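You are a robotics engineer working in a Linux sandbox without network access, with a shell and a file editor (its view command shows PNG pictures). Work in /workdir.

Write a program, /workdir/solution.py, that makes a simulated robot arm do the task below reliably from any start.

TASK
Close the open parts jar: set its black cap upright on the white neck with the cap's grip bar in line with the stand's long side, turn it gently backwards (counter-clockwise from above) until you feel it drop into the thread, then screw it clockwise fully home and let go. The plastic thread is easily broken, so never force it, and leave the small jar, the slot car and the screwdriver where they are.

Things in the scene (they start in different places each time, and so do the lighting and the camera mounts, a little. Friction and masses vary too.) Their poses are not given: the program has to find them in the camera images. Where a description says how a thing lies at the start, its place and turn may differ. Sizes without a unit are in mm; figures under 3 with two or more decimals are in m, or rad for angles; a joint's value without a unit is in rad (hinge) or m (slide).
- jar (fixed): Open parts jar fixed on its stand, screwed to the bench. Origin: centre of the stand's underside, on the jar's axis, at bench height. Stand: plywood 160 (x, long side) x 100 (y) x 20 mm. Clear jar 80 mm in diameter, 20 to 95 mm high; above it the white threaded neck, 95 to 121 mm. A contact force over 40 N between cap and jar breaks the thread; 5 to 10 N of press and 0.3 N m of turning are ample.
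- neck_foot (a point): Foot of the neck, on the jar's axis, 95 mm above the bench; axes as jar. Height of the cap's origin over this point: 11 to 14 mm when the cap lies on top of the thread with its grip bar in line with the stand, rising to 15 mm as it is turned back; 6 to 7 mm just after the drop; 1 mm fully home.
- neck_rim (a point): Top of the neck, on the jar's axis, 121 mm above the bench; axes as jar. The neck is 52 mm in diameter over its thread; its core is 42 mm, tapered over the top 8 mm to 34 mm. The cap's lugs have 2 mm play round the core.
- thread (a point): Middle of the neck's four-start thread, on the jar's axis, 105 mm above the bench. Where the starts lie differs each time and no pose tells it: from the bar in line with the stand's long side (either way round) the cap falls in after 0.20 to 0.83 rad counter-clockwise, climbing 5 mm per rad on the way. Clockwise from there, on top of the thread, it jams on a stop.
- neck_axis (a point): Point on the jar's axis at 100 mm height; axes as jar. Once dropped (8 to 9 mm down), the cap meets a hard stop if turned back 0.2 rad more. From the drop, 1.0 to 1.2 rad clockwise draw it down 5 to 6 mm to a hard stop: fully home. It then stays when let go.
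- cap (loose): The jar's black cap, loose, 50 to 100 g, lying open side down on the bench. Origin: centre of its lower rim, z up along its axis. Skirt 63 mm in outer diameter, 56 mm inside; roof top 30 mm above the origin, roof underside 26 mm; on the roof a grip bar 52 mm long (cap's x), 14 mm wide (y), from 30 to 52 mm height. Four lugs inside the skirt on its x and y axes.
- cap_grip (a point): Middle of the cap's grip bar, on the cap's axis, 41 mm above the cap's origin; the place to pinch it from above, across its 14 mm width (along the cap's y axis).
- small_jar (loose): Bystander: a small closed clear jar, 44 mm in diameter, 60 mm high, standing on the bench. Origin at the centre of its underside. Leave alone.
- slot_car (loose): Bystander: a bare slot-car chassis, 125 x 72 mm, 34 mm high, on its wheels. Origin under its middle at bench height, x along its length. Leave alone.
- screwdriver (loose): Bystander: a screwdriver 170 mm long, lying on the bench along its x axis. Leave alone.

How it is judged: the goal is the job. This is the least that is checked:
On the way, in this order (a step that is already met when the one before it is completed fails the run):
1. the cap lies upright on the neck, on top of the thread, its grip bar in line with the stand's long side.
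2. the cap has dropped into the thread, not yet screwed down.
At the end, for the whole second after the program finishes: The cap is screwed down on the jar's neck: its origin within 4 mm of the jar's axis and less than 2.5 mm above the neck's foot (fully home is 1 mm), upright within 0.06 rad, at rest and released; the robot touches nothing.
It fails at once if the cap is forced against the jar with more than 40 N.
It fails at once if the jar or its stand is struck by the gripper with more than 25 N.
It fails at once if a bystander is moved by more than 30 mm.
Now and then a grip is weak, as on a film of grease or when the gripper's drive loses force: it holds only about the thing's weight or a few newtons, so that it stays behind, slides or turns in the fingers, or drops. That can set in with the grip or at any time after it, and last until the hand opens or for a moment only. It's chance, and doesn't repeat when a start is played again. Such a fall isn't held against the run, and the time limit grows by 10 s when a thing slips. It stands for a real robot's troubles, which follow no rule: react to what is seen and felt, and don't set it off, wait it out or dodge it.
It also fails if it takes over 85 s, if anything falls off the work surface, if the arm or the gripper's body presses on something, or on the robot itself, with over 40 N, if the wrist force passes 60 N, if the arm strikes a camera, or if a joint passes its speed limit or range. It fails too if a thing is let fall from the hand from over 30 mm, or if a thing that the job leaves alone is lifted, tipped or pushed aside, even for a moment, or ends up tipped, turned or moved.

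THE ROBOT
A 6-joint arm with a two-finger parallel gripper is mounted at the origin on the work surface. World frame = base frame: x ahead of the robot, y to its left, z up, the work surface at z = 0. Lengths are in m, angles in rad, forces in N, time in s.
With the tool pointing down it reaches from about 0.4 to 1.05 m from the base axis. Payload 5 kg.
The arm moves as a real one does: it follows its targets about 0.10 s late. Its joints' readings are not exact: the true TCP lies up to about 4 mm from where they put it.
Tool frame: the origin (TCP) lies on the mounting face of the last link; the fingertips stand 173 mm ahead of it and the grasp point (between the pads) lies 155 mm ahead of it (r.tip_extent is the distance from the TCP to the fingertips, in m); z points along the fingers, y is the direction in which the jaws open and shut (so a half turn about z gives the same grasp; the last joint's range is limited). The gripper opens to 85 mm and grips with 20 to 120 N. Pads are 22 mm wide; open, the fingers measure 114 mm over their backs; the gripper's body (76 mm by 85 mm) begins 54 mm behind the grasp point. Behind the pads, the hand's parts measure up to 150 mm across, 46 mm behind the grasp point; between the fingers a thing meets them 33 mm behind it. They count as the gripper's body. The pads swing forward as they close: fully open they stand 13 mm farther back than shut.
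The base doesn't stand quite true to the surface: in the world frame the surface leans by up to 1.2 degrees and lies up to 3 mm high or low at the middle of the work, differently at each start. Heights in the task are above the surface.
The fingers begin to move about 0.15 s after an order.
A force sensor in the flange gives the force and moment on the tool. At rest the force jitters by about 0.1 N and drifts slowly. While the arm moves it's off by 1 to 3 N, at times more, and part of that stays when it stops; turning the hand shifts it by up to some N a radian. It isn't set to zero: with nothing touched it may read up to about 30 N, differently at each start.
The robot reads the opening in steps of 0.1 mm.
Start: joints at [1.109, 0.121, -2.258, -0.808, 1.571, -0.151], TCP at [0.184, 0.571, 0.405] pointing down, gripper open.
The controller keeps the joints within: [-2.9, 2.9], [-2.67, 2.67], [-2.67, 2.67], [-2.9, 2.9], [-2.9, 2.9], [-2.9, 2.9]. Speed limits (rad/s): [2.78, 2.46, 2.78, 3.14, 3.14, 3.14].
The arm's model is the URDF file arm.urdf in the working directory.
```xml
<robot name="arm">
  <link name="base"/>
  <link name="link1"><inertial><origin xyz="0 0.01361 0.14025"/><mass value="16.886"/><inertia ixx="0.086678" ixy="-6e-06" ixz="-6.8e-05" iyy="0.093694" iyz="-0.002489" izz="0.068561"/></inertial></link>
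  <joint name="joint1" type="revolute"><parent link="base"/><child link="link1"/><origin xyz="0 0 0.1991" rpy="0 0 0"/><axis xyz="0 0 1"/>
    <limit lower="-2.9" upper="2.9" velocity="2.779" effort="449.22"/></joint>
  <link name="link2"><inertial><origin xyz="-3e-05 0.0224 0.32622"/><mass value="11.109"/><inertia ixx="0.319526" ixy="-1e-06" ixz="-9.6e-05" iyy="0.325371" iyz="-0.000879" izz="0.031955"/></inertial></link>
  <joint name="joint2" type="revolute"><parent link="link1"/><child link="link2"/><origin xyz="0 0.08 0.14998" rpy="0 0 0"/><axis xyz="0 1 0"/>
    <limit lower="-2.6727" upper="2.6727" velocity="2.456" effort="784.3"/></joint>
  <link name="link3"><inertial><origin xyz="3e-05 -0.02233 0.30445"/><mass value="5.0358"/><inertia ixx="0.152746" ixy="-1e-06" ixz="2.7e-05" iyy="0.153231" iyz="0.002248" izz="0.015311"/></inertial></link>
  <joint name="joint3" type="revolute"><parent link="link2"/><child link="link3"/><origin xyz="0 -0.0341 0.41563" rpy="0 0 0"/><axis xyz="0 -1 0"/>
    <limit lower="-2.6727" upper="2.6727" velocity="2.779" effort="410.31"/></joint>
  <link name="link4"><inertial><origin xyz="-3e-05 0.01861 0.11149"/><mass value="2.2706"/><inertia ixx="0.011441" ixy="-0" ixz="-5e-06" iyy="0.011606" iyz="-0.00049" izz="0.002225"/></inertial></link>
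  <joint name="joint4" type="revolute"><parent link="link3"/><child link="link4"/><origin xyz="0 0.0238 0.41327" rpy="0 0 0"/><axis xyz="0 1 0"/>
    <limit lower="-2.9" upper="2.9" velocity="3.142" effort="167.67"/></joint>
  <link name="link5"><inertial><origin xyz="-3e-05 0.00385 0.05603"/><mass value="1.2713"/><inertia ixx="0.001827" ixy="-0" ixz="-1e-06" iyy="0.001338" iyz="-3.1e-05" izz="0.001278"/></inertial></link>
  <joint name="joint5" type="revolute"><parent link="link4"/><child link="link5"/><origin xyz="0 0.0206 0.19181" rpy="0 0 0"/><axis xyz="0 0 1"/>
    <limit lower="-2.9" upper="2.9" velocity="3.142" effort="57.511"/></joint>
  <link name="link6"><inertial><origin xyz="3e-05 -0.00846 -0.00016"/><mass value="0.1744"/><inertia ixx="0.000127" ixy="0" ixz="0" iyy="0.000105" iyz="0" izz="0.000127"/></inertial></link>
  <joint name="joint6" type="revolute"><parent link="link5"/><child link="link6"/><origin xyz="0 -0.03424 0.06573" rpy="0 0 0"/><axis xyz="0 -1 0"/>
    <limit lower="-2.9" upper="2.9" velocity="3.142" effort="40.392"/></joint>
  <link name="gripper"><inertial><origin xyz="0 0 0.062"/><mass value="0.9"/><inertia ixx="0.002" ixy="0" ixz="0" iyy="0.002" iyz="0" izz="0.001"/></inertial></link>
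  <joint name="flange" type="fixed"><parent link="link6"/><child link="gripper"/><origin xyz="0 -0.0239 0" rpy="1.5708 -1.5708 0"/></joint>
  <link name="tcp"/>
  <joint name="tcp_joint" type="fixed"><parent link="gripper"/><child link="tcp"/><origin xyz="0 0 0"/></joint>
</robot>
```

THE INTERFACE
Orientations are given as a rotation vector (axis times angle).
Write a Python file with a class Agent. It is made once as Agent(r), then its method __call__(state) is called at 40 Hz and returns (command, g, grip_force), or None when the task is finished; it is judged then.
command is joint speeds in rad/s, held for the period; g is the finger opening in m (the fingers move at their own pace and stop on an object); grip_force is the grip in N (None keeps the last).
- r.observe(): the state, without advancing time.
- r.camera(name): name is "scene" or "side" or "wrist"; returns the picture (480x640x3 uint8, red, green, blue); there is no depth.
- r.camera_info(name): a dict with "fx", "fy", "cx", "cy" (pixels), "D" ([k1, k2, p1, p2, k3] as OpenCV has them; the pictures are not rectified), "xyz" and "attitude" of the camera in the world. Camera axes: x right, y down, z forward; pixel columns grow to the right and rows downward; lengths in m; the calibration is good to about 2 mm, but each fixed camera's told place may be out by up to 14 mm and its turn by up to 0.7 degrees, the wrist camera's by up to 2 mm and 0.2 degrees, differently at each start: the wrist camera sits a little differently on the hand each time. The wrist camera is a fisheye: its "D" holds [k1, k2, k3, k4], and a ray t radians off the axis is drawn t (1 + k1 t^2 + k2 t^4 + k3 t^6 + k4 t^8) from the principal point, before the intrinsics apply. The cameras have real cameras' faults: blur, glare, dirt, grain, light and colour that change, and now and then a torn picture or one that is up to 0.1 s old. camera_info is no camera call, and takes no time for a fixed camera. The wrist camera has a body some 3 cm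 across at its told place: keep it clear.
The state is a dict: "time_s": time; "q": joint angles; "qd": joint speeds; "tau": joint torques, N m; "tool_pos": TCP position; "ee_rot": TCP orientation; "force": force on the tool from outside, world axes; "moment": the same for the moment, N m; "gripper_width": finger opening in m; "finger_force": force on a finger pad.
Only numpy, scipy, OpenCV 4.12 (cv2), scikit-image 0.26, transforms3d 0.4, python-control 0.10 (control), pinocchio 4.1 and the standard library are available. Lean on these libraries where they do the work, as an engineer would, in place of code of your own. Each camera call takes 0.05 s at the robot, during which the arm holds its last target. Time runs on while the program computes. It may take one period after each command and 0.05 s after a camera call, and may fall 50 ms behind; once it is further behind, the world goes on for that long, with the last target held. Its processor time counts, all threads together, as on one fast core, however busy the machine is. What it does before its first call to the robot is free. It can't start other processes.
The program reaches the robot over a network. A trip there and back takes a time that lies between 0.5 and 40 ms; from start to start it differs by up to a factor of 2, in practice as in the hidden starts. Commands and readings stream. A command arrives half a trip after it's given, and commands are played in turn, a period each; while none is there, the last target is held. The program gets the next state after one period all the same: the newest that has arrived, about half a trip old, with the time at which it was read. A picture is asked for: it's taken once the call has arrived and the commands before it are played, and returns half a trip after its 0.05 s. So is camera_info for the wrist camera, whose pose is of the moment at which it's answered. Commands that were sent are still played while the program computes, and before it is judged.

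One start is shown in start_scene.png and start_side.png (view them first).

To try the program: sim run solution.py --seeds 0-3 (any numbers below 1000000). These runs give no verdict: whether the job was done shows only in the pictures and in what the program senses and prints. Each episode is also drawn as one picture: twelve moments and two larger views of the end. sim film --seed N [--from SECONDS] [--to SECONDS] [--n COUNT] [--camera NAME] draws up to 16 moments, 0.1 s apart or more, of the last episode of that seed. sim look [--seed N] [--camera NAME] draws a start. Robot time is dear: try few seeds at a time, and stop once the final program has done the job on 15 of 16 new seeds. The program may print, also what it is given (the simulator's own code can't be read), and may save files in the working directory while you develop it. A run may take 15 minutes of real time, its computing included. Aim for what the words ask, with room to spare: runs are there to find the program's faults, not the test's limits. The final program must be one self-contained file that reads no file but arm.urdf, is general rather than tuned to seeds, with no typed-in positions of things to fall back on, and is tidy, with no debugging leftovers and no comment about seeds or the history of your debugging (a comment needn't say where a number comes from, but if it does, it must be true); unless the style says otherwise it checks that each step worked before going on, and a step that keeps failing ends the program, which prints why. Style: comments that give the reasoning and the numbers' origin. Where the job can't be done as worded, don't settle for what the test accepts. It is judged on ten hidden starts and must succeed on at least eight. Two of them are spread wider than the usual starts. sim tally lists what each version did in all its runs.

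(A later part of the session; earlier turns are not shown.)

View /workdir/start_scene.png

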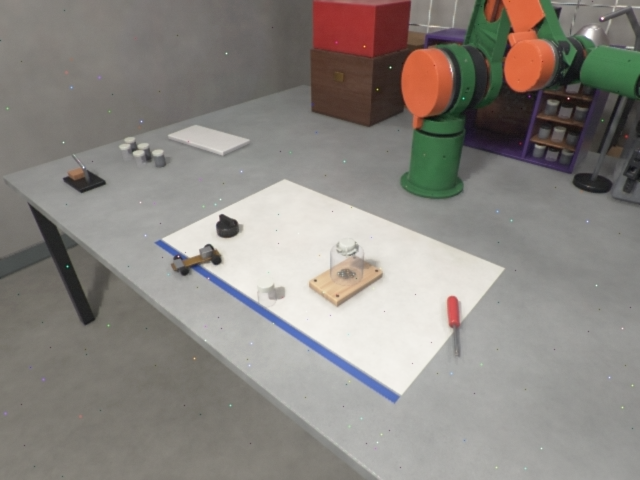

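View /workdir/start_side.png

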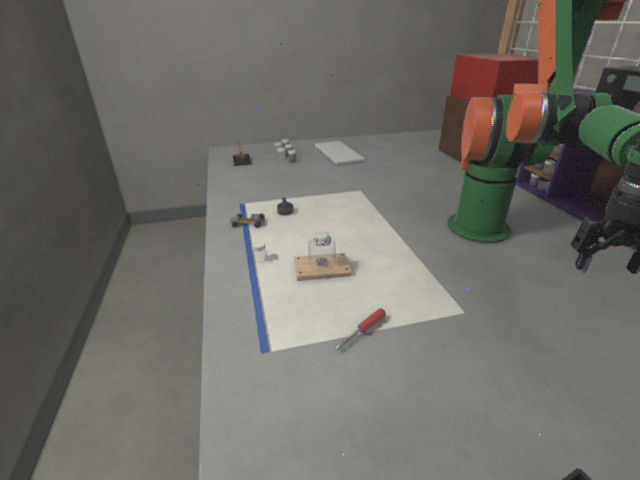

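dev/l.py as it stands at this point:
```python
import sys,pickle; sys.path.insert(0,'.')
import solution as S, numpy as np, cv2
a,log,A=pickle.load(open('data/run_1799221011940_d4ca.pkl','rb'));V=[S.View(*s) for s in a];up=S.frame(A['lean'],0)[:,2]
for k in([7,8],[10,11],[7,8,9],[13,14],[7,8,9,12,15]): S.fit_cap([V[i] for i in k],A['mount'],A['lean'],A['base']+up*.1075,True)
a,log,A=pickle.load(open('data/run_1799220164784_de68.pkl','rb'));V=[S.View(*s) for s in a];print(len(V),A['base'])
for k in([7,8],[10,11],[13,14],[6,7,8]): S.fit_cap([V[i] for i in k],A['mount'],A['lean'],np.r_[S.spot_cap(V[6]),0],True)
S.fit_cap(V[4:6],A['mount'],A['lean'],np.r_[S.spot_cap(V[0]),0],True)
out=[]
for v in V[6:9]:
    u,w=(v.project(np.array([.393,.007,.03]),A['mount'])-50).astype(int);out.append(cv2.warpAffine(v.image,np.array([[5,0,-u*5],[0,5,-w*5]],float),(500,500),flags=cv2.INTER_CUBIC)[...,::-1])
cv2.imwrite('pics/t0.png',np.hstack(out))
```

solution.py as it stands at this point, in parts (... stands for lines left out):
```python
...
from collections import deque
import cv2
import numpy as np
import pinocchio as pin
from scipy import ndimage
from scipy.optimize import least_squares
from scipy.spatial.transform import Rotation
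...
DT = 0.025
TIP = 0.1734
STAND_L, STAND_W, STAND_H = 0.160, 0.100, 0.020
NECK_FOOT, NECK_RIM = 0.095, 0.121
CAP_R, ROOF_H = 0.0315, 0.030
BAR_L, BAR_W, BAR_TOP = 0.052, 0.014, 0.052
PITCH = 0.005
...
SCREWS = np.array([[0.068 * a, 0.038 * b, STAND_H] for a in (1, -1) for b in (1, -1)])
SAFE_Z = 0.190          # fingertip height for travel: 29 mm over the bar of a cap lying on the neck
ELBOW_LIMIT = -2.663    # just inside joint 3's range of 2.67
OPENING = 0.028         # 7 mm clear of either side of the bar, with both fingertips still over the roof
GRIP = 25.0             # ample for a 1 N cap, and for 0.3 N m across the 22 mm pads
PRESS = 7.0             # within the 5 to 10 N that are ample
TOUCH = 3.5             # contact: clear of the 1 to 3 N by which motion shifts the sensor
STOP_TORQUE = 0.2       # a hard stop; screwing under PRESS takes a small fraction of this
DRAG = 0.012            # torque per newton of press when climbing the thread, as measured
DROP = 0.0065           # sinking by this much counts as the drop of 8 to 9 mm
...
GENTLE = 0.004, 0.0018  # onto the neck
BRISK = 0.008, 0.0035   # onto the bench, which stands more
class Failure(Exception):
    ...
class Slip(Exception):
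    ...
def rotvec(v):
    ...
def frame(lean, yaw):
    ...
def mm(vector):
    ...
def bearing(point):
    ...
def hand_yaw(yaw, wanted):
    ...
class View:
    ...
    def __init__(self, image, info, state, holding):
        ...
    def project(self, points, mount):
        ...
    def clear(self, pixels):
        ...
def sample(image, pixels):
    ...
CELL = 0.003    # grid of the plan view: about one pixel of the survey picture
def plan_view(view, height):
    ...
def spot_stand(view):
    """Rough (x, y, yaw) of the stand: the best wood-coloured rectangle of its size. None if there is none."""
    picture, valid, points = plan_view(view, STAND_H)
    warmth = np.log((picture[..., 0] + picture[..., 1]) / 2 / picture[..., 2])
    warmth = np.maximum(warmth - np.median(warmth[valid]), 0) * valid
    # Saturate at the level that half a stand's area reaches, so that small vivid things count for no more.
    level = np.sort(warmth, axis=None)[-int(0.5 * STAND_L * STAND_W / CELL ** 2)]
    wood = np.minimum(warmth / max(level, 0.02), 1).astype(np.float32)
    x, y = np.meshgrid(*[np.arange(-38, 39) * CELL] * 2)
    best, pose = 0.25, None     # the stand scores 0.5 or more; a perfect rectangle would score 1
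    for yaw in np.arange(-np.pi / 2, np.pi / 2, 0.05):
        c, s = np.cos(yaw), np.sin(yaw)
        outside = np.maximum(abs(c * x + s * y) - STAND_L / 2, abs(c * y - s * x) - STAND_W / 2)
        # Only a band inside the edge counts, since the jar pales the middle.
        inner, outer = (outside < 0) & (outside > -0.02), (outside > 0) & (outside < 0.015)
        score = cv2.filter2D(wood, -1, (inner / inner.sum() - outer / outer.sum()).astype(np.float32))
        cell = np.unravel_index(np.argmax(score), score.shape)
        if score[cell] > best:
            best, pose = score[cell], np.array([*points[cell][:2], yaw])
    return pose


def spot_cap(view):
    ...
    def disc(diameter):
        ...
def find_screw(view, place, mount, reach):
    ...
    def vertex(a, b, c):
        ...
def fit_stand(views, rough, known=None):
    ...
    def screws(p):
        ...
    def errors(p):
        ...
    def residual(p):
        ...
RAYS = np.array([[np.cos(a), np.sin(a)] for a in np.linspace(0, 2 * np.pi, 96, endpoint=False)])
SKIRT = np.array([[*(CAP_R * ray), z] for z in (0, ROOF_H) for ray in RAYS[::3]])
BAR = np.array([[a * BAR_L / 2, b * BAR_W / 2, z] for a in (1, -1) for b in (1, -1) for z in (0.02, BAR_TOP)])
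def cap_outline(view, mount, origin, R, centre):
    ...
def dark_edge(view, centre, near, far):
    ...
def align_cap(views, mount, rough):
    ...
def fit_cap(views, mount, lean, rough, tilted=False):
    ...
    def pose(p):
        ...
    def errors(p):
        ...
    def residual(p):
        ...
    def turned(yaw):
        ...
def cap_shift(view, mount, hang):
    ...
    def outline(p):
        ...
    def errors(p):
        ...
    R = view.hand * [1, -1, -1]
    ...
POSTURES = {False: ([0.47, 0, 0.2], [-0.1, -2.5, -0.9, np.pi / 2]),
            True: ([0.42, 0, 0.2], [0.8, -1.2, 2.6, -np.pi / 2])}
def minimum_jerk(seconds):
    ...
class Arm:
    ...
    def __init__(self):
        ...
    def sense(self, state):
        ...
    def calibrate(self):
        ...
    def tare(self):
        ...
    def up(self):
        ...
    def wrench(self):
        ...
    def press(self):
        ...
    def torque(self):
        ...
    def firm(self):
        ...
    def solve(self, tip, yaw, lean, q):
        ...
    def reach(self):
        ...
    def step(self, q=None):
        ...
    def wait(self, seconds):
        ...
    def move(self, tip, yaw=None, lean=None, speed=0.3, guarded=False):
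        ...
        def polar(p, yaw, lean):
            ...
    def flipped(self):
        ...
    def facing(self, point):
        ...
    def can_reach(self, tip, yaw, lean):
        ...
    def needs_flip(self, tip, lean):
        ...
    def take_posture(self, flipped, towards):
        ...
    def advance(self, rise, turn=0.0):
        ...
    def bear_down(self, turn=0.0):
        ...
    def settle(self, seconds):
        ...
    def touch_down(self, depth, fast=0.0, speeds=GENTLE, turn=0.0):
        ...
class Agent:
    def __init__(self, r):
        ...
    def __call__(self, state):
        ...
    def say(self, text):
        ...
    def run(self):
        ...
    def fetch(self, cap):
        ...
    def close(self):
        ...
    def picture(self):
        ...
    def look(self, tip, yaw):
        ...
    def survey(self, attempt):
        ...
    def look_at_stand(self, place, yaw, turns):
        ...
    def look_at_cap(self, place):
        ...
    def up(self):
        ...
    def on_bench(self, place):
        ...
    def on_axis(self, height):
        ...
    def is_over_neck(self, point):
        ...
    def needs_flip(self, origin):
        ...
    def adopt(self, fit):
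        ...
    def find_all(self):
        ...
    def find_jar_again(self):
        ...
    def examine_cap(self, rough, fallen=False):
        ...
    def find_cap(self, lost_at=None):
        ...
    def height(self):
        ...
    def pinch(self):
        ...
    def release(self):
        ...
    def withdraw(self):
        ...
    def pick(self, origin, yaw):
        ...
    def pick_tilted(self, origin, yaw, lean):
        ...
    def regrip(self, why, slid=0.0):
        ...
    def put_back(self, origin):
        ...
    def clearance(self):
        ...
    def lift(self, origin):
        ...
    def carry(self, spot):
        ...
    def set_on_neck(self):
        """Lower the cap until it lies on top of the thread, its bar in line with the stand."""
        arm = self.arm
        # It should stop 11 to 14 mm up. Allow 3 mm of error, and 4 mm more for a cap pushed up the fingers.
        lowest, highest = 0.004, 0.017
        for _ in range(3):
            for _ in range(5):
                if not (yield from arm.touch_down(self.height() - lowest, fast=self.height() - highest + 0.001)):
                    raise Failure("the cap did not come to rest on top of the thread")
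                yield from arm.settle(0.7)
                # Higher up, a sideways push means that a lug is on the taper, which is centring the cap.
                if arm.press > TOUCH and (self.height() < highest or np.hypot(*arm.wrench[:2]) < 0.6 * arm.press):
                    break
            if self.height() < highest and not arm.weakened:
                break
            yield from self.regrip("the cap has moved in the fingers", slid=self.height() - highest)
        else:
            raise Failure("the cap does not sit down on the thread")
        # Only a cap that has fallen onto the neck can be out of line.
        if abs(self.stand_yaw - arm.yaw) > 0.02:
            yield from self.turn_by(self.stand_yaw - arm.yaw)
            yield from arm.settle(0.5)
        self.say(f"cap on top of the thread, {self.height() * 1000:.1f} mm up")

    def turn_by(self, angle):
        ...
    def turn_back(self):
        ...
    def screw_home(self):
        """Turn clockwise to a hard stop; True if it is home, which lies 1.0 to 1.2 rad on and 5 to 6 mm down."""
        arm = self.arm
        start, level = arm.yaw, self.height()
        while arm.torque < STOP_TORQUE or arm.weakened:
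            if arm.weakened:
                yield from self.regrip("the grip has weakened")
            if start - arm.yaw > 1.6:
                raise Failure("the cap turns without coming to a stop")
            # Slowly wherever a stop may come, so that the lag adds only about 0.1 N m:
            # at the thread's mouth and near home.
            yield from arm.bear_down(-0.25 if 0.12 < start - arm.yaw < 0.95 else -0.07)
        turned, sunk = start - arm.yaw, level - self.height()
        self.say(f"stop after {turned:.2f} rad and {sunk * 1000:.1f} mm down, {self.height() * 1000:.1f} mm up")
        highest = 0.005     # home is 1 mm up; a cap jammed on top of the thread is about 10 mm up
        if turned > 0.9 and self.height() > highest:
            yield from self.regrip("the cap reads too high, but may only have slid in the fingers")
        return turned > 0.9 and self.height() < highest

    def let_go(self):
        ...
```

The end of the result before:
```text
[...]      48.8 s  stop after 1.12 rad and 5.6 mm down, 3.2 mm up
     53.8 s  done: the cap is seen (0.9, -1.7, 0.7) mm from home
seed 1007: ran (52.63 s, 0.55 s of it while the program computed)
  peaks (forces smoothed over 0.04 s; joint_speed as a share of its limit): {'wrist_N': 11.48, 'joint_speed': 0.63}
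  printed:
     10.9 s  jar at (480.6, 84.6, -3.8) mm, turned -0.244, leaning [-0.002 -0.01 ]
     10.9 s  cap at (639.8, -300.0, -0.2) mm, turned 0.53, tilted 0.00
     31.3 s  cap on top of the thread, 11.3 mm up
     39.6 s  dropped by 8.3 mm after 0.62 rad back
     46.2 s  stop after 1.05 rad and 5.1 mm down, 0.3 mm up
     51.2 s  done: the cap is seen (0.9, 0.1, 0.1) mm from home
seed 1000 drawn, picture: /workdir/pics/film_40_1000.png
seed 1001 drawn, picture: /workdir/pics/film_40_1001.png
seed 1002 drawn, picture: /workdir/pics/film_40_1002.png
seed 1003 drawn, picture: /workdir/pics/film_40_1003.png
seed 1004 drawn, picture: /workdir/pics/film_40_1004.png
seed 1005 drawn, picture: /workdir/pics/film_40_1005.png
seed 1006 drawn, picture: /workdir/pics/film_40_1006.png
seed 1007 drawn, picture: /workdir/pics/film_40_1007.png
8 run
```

```bash
cd /workdir; python - <<'EOF'
s=open('solution.py').read()
def rep(a,b):
    global s
    assert s.count(a)==1,(s.count(a),a); s=s.replace(a,b)
rep('''        lowest, highest = 0.004, 0.017
        for _ in range(3):
''','''        # A cap that has been let settle by a fresh grip need only be well under the rim, at 26 mm.
        lowest = 0.004
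        for highest in (0.017, 0.020, 0.020):
''')
rep("highest = 0.005     # home","highest = 0.006     # home")
rep("# the stand scores 0.5 or more; a perfect rectangle would score 1","# the stand scores about 0.5 to 0.7; a perfect rectangle would score 1")
open('solution.py','w').write(s)
EOF
awk 'length>120' solution.py; sim run solution.py --seeds 2000-2007 | grep -v drawn
```

```bash
cd /workdir; sim run solution.py --seeds 2008-2015
```

```text
seed 2000: ran (53.32 s, 0.62 s of it while the program computed)
  peaks (forces smoothed over 0.04 s; joint_speed as a share of its limit): {'wrist_N': 17.89, 'joint_speed': 0.63}
  printed:
     10.8 s  jar at (561.3, 158.5, -0.5) mm, turned 0.005, leaning [-0.022  0.009]
     10.8 s  cap at (446.9, -138.2, 7.1) mm, turned 0.98, tilted 0.00
     30.2 s  cap on top of the thread, 13.2 mm up
     39.7 s  dropped by 7.9 mm after 0.71 rad back
     46.8 s  stop after 1.10 rad and 5.4 mm down, 2.4 mm up
     51.8 s  done: the cap is seen (0.9, -0.9, 0.6) mm from home
seed 2001: ran (63.16 s, 0.53 s of it while the program computed)
  peaks (forces smoothed over 0.04 s; joint_speed as a share of its limit): {'wrist_N': 15.36, 'joint_speed': 0.67}
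  printed:
     11.2 s  jar at (579.8, -5.6, -2.4) mm, turned 0.370, leaning [-0.021  0.011]
     19.4 s  cap at (398.4, -200.8, 5.0) mm, turned 0.37, tilted 0.00
     42.5 s  cap on top of the thread, 13.0 mm up
     50.2 s  dropped by 8.1 mm after 0.52 rad back
     56.7 s  stop after 1.05 rad and 5.2 mm down, 1.4 mm up
     61.7 s  done: the cap is seen (0.7, -0.6, 0.2) mm from home
seed 2002: ran (53.46 s, 0.52 s of it while the program computed)
  peaks (forces smoothed over 0.04 s; joint_speed as a share of its limit): {'wrist_N': 13.54, 'joint_speed': 0.63}
  printed:
     11.0 s  jar at (586.4, 225.2, -0.1) mm, turned -0.282, leaning [-0.005  0.009]
     11.0 s  cap at (541.3, -214.5, 2.3) mm, turned 1.07, tilted 0.00
     31.0 s  cap on top of the thread, 12.2 mm up
     40.1 s  dropped by 8.1 mm after 0.70 rad back
     47.0 s  stop after 1.08 rad and 5.3 mm down, 1.0 mm up
     52.0 s  done: the cap is seen (0.7, -0.7, 0.3) mm from home
seed 2003: ran (54.69 s, 0.51 s of it while the program computed)
  peaks (forces smoothed over 0.04 s; joint_speed as a share of its limit): {'wrist_N': 15.45, 'joint_speed': 0.62}
  printed:
     11.3 s  jar at (471.3, 51.5, -5.6) mm, turned 0.398, leaning [-0.011 -0.006]
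     11.3 s  cap at (449.2, -237.6, -3.2) mm, turned 0.20, tilted 0.00
     31.1 s  cap on top of the thread, 10.7 mm up
     41.2 s  dropped by 8.1 mm after 0.88 rad back
     48.2 s  stop after 1.07 rad and 5.2 mm down, 0.9 mm up
     53.2 s  done: the cap is seen (1.0, -0.3, 0.4) mm from home
seed 2004: ran (58.0 s, 0.68 s of it while the program computed)
  peaks (forces smoothed over 0.04 s; joint_speed as a share of its limit): {'wrist_N': 12.86, 'joint_speed': 0.63}
  printed:
     11.1 s  jar at (627.3, 88.8, -0.6) mm, turned 0.129, leaning [-0.004  0.008]
     11.1 s  cap at (544.8, -237.4, 0.3) mm, turned 1.74, tilted 0.00
     35.9 s  cap on top of the thread, 13.5 mm up
     44.7 s  dropped by 7.6 mm after 0.64 rad back
     51.5 s  stop after 1.08 rad and 5.4 mm down, 2.4 mm up
     56.5 s  done: the cap is seen (0.4, -0.7, 0.6) mm from home
seed 2005: ran (48.86 s, 0.53 s of it while the program computed)
  peaks (forces smoothed over 0.04 s; joint_speed as a share of its limit): {'wrist_N': 13.4, 'joint_speed': 0.63}
  printed:
     10.9 s  jar at (586.5, 199.4, 1.3) mm, turned 0.318, leaning [ 0.009 -0.011]
     10.9 s  cap at (609.5, -99.2, -2.4) mm, turned 1.49, tilted 0.00
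     30.2 s  cap on top of the thread, 14.2 mm up
     35.7 s  dropped by 7.7 mm after 0.27 rad back
     42.2 s  stop after 1.05 rad and 5.3 mm down, 1.4 mm up
     47.4 s  done: the cap is seen (0.3, -0.7, 0.1) mm from home
seed 2006: ran (50.93 s, 0.51 s of it while the program computed)
  peaks (forces smoothed over 0.04 s; joint_speed as a share of its limit): {'wrist_N': 13.55, 'joint_speed': 0.63}
  printed:
     10.8 s  jar at (635.9, 179.9, -3.6) mm, turned -0.115, leaning [-0.004 -0.   ]
     10.8 s  cap at (629.1, -232.7, -1.2) mm, turned 1.94, tilted 0.00
     30.4 s  cap on top of the thread, 14.0 mm up
     37.8 s  dropped by 8.1 mm after 0.44 rad back
     44.5 s  stop after 1.06 rad and 5.3 mm down, 1.9 mm up
     49.5 s  done: the cap is seen (0.3, -0.4, 0.2) mm from home
seed 2007: ran (55.24 s, 0.62 s of it while the program computed)
  peaks (forces smoothed over 0.04 s; joint_speed as a share of its limit): {'wrist_N': 14.7, 'joint_speed': 0.63}
  printed:
     11.1 s  jar at (556.8, 11.6, -1.8) mm, turned 0.129, leaning [0.006 0.001]
     16.7 s  cap at (436.2, -202.5, -3.8) mm, turned 1.68, tilted 0.00
     35.4 s  cap on top of the thread, 13.5 mm up
     42.2 s  dropped by 8.0 mm after 0.43 rad back
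     48.8 s  stop after 1.05 rad and 5.3 mm down, 1.5 mm up
     53.8 s  done: the cap is seen (0.1, -0.7, 0.3) mm from home
8 run
```

```text
seed 2008: ran (51.26 s, 0.53 s of it while the program computed)
  peaks (forces smoothed over 0.04 s; joint_speed as a share of its limit): {'wrist_N': 11.53, 'joint_speed': 0.63}
  printed:
     11.2 s  jar at (591.7, 255.1, -1.0) mm, turned -0.389, leaning [-0.002  0.005]
     11.2 s  cap at (581.9, -224.6, -2.4) mm, turned 2.46, tilted 0.00
     30.5 s  cap on top of the thread, 14.3 mm up
     37.3 s  dropped by 7.9 mm after 0.39 rad back
     43.9 s  stop after 1.06 rad and 5.3 mm down, 1.8 mm up
     49.8 s  done: the cap is seen (2.1, -0.6, 0.2) mm from home
seed 2009: ran (57.58 s, 0.51 s of it while the program computed)
  peaks (forces smoothed over 0.04 s; joint_speed as a share of its limit): {'wrist_N': 28.68, 'joint_speed': 0.63}
  printed:
     10.9 s  jar at (473.5, 243.5, 3.9) mm, turned -0.060, leaning [0.003 0.012]
     10.9 s  cap at (571.0, -182.5, -1.4) mm, turned 2.29, tilted 0.00
     20.4 s  the grip weakened in the lift; gripping afresh
     22.6 s  the grip weakened in the lift; gripping afresh
     34.9 s  cap on top of the thread, 13.2 mm up
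     42.9 s  dropped by 7.5 mm after 0.54 rad back
     50.5 s  stop after 1.13 rad and 5.8 mm down, 1.1 mm up
     56.1 s  done: the cap is seen (1.1, -0.1, 0.1) mm from home
seed 2010: ran (59.45 s, 0.53 s of it while the program computed)
  peaks (forces smoothed over 0.04 s; joint_speed as a share of its limit): {'wrist_N': 12.42, 'joint_speed': 0.63}
  printed:
     10.8 s  jar at (570.7, 146.1, -3.6) mm, turned -0.208, leaning [-0.002 -0.005]
     10.8 s  cap at (569.3, -70.7, -3.9) mm, turned 2.56, tilted 0.00
     35.9 s  cap on top of the thread, 11.2 mm up
     45.8 s  dropped by 7.9 mm after 0.83 rad back
     52.8 s  stop after 1.09 rad and 5.4 mm down, 1.0 mm up
     58.0 s  done: the cap is seen (0.3, -0.8, 0.4) mm from home
seed 2011: ran (52.59 s, 0.51 s of it while the program computed)
  peaks (forces smoothed over 0.04 s; joint_speed as a share of its limit): {'wrist_N': 13.49, 'joint_speed': 0.62}
  printed:
     10.7 s  jar at (636.1, 56.9, -2.2) mm, turned -0.212, leaning [0.006 0.012]
     10.7 s  cap at (480.4, -265.8, -2.4) mm, turned -0.02, tilted 0.00
     30.3 s  cap on top of the thread, 12.9 mm up
     39.2 s  dropped by 8.1 mm after 0.67 rad back
     46.0 s  stop after 1.07 rad and 5.3 mm down, 2.0 mm up
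     51.1 s  done: the cap is seen (1.0, -0.8, 0.3) mm from home
seed 2012: ran (62.88 s, 0.54 s of it while the program computed)
  peaks (forces smoothed over 0.04 s; joint_speed as a share of its limit): {'wrist_N': 19.74, 'joint_speed': 0.63}
  printed:
     10.8 s  jar at (528.9, 75.0, -0.9) mm, turned -0.173, leaning [-0.014  0.004]
     10.8 s  cap at (579.7, -264.9, 3.5) mm, turned 1.47, tilted 0.00
     25.0 s  the grip weakened in the lift; gripping afresh
     39.6 s  cap on top of the thread, 11.4 mm up
     49.2 s  dropped by 7.8 mm after 0.81 rad back
     56.4 s  stop after 1.10 rad and 5.5 mm down, 1.0 mm up
     61.4 s  done: the cap is seen (0.6, -0.3, 0.1) mm from home
seed 2013: ran (64.31 s, 0.72 s of it while the program computed)
  peaks (forces smoothed over 0.04 s; joint_speed as a share of its limit): {'wrist_N': 11.51, 'joint_speed': 0.65}
  printed:
     11.0 s  jar at (428.2, 159.7, 1.8) mm, turned 0.352, leaning [-0.01   0.018]
     21.4 s  cap at (616.9, -207.5, -0.1) mm, turned 2.11, tilted 0.00
     41.9 s  cap on top of the thread, 10.4 mm up
     51.3 s  dropped by 8.0 mm after 0.78 rad back
     57.8 s  stop after 1.06 rad and 5.2 mm down, 0.1 mm up
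     62.8 s  done: the cap is seen (0.9, -0.8, 0.5) mm from home
seed 2014: ran (53.09 s, 0.47 s of it while the program computed)
  peaks (forces smoothed over 0.04 s; joint_speed as a share of its limit): {'wrist_N': 13.43, 'joint_speed': 0.63}
  printed:
     10.7 s  jar at (546.3, 174.8, -0.7) mm, turned 0.022, leaning [0.007 0.   ]
     10.7 s  cap at (576.4, -187.7, -5.7) mm, turned 0.01, tilted 0.00
     29.9 s  cap on top of the thread, 12.5 mm up
     39.4 s  dropped by 7.7 mm after 0.78 rad back
     46.5 s  stop after 1.10 rad and 5.5 mm down, 2.0 mm up
     51.6 s  done: the cap is seen (0.8, -1.2, 0.4) mm from home
seed 2015: ran (55.43 s, 0.48 s of it while the program computed)
  peaks (forces smoothed over 0.04 s; joint_speed as a share of its limit): {'wrist_N': 13.02, 'joint_speed': 0.63}
  printed:
     11.2 s  jar at (579.3, 78.9, -3.6) mm, turned 0.373, leaning [-0.026  0.008]
     11.2 s  cap at (451.5, -298.2, 6.2) mm, turned 0.23, tilted 0.00
     35.9 s  cap on top of the thread, 14.6 mm up
     42.4 s  dropped by 8.1 mm after 0.35 rad back
     49.0 s  stop after 1.06 rad and 5.3 mm down, 2.1 mm up
     54.0 s  done: the cap is seen (0.6, -1.2, 0.1) mm from home
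seed 2008 drawn, picture: /workdir/pics/film_56_2008.png
seed 2009 drawn, picture: /workdir/pics/film_56_2009.png
seed 2010 drawn, picture: /workdir/pics/film_56_2010.png
seed 2011 drawn, picture: /workdir/pics/film_56_2011.png
seed 2012 drawn, picture: /workdir/pics/film_56_2012.png
seed 2013 drawn, picture: /workdir/pics/film_56_2013.png
seed 2014 drawn, picture: /workdir/pics/film_56_2014.png
seed 2015 drawn, picture: /workdir/pics/film_56_2015.png
8 run
```

```bash
cd /workdir; python - <<'EOF'
import cv2,glob,numpy as np
o=[]
for s in range(2000,2016):
    im=cv2.imread(glob.glob('pics/film_*_%d.png'%s)[0]);c=cv2.resize(im[810:1050,780:1100],None,fx=1.5,fy=1.5,interpolation=cv2.INTER_CUBIC)
    cv2.putText(c,str(s),(5,22),0,.7,(0,255,255),2);o.append(c)
cv2.imwrite('pics/t0.png',np.vstack([np.hstack(o[k:k+4]) for k in range(0,16,4)]))
EOF
sim tally solution.py | tail -12; grep -n -i "seed\|debug\|pickle\|open(" solution.py; grep -n "print(" solution.py
```

View /workdir/pics/t0.png

View /workdir/pics/film_56_2009.png

```text
version 8, dev/logged.py: 4 runs, on seeds 103,141,146,156; peak wrist force 60 N, highest fall 0 mm, largest shift of a thing to be left alone 0 mm
version 9, dev/logged_a.py: 1 runs, on seeds 30; peak wrist force 14 N, highest fall 14 mm, largest shift of a thing to be left alone 0 mm
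version 10, dev/logged_b.py: 1 runs, on seeds 31; peak wrist force 14 N, highest fall 120 mm, largest shift of a thing to be left alone 0 mm
version 11, dev/logged_c.py: 1 runs, on seeds 32; peak wrist force 14 N, highest fall 174 mm, largest shift of a thing to be left alone 0 mm
version 12, dev/logged_a.py: 1 runs, on seeds 22; peak wrist force 15 N, highest fall 0 mm, largest shift of a thing to be left alone 0 mm
version 13, dev/logged_c.py: 1 runs, on seeds 21; peak wrist force 15 N, highest fall 1 mm, largest shift of a thing to be left alone 0 mm
version 14, dev/logged_d.py: 1 runs, on seeds 23; peak wrist force 19 N, highest fall 2 mm, largest shift of a thing to be left alone 0 mm
version 15, dev/logged_e.py: 1 runs, on seeds 20; peak wrist force 11 N, highest fall 18 mm, largest shift of a thing to be left alone 0 mm
version 16, dev/logged_f.py: 1 runs, on seeds 119; peak wrist force 16 N, highest fall 0 mm, largest shift of a thing to be left alone 0 mm
version 17, dev/logged_e.py: 3 runs, on seeds 20-21,141; peak wrist force 19 N, highest fall 28 mm, largest shift of a thing to be left alone 21 mm
version 18, solution.py: 8 runs, on seeds 1000-1007; peak wrist force 16 N, highest fall 0 mm, largest shift of a thing to be left alone 0 mm
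version 19, solution.py as it stands: 16 runs, on seeds 2000-2015; peak wrist force 29 N, highest fall 0 mm, largest shift of a thing to be left alone 0 mm
581:        print(f"{self.arm.state['time_s']:5.1f} s  {text}")
```

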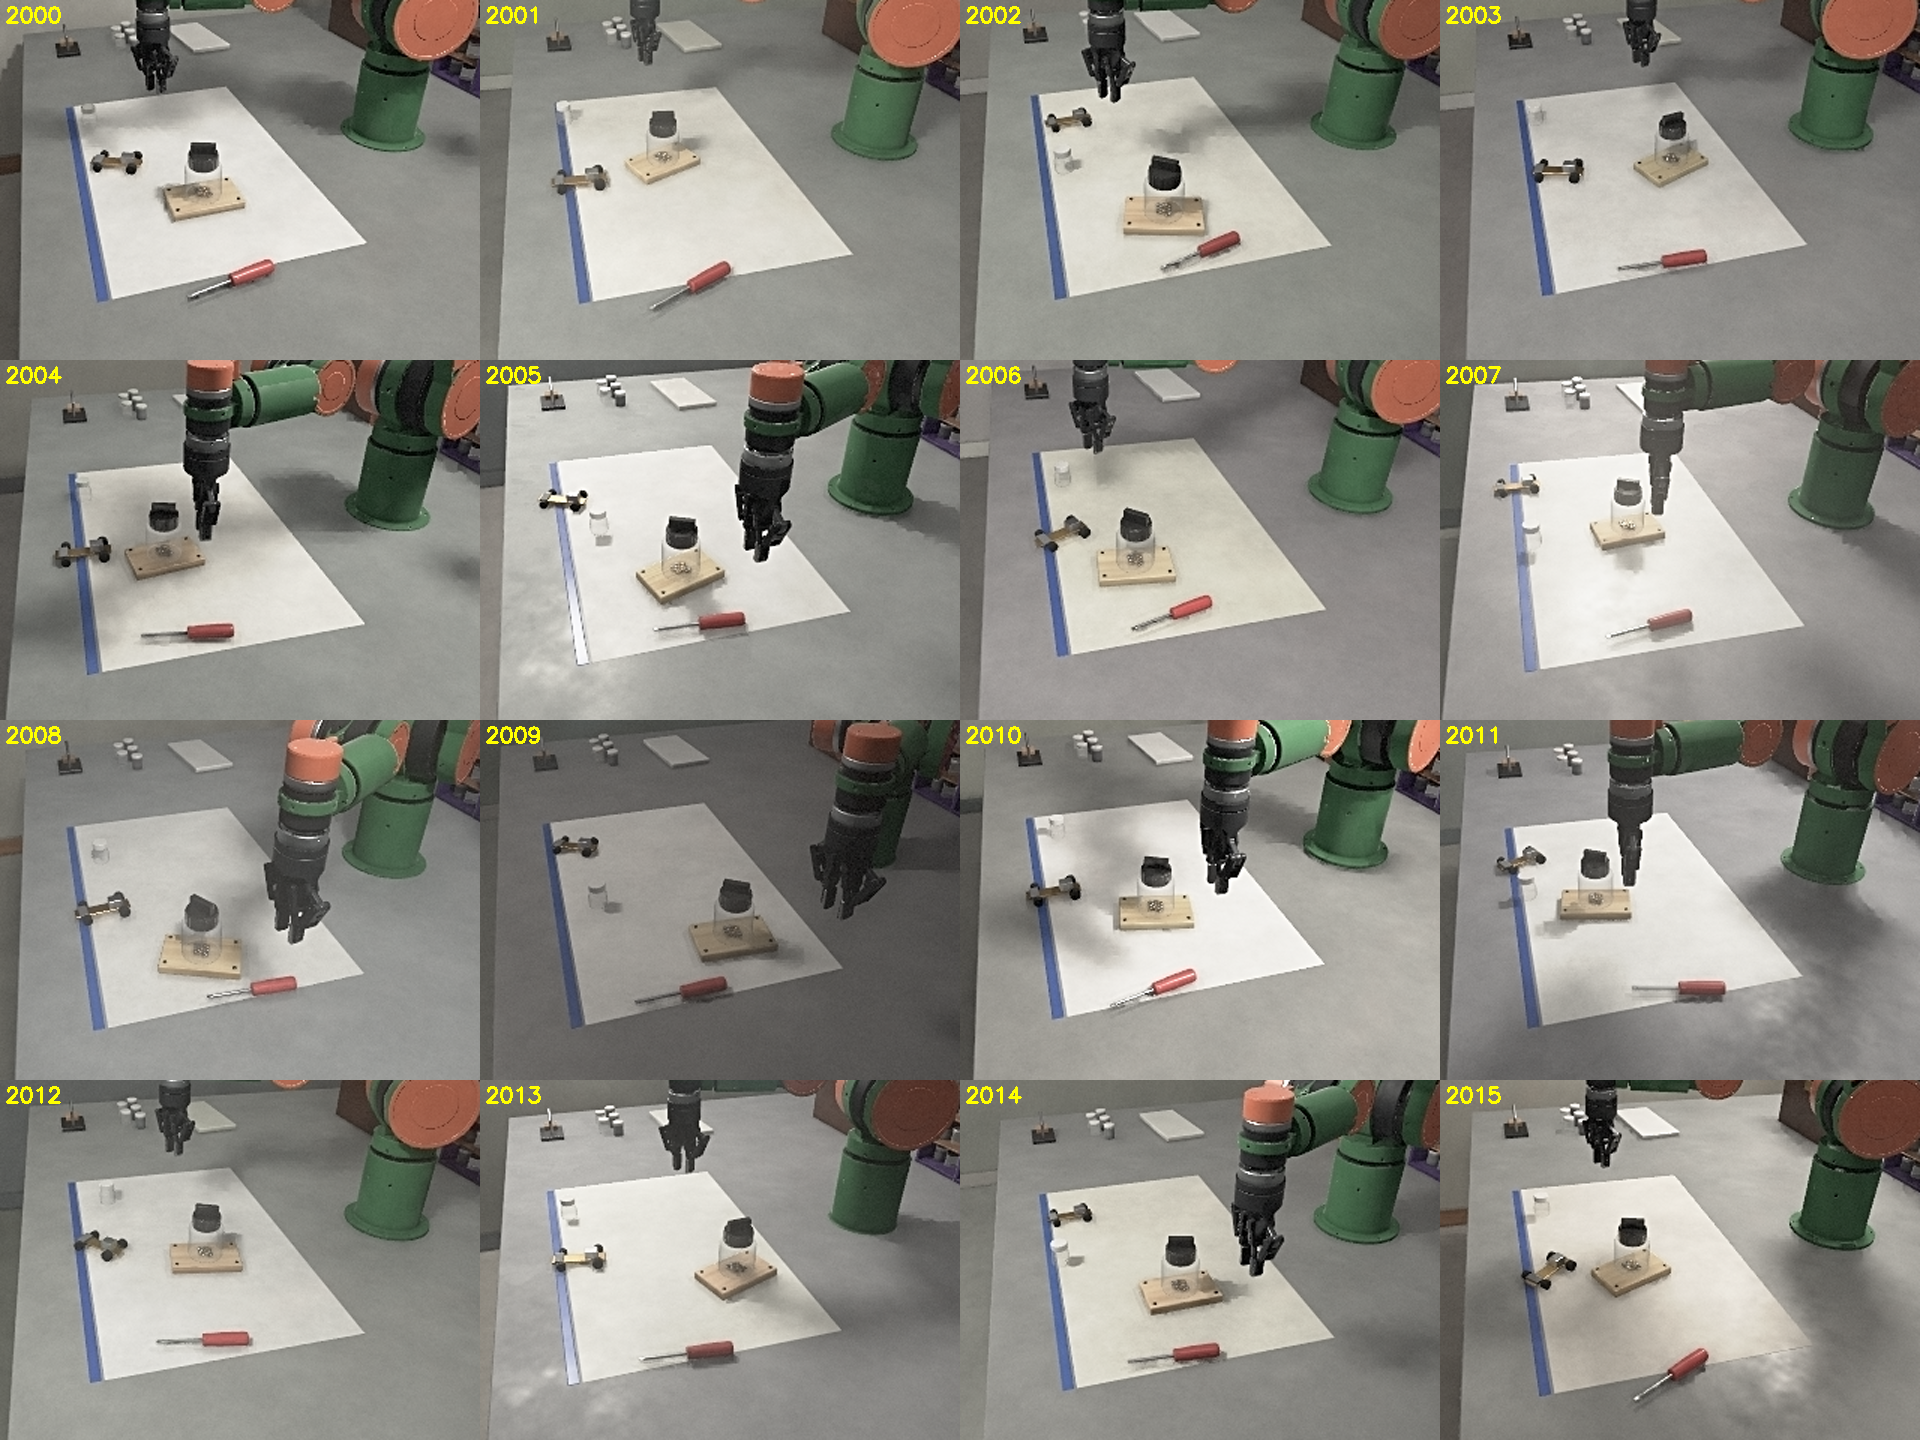

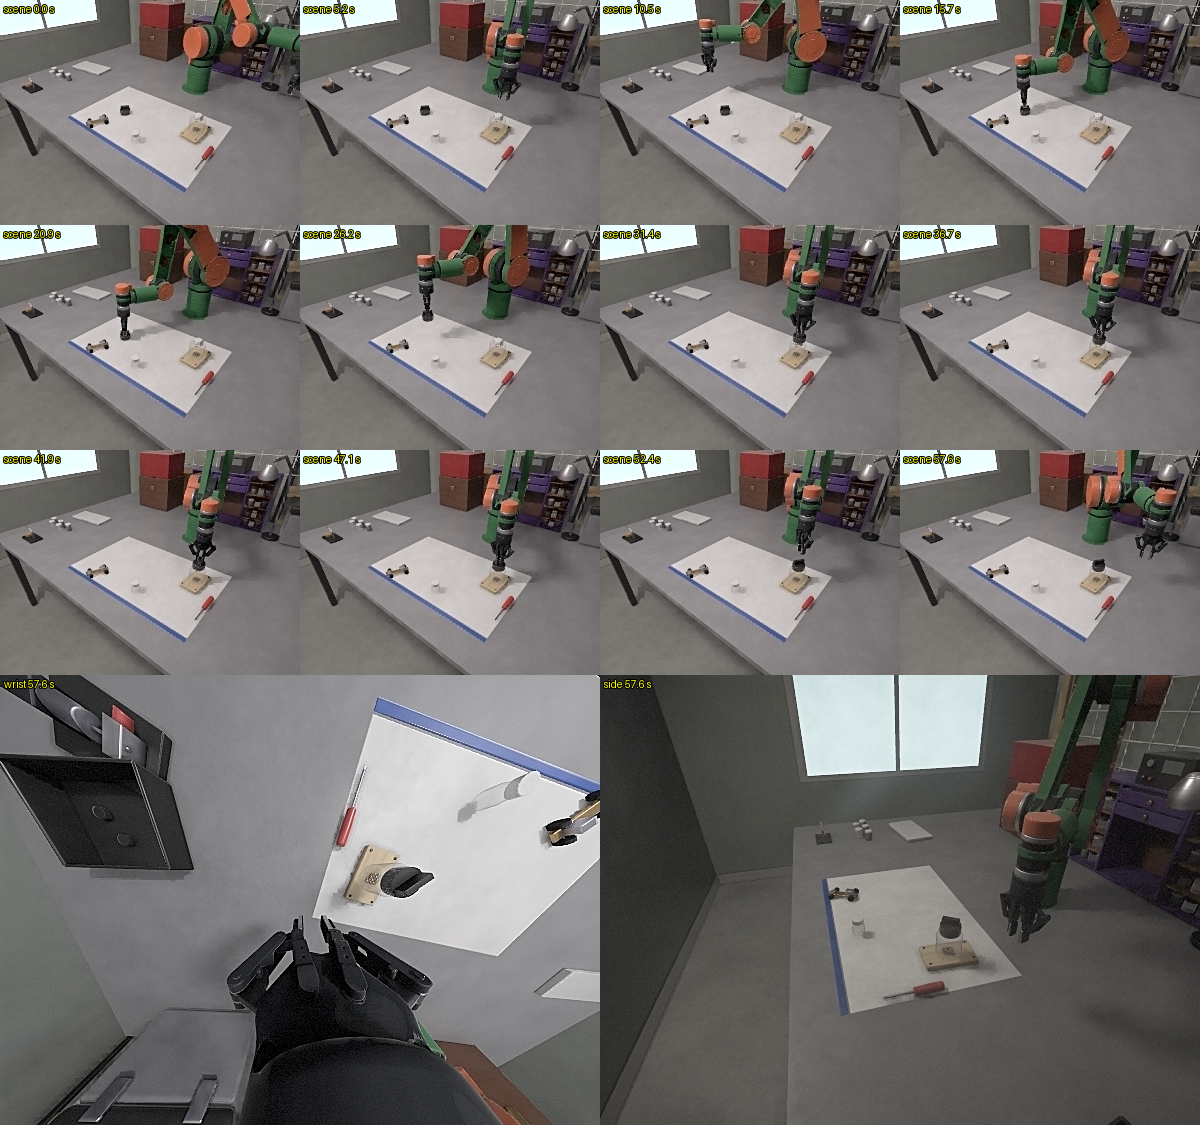

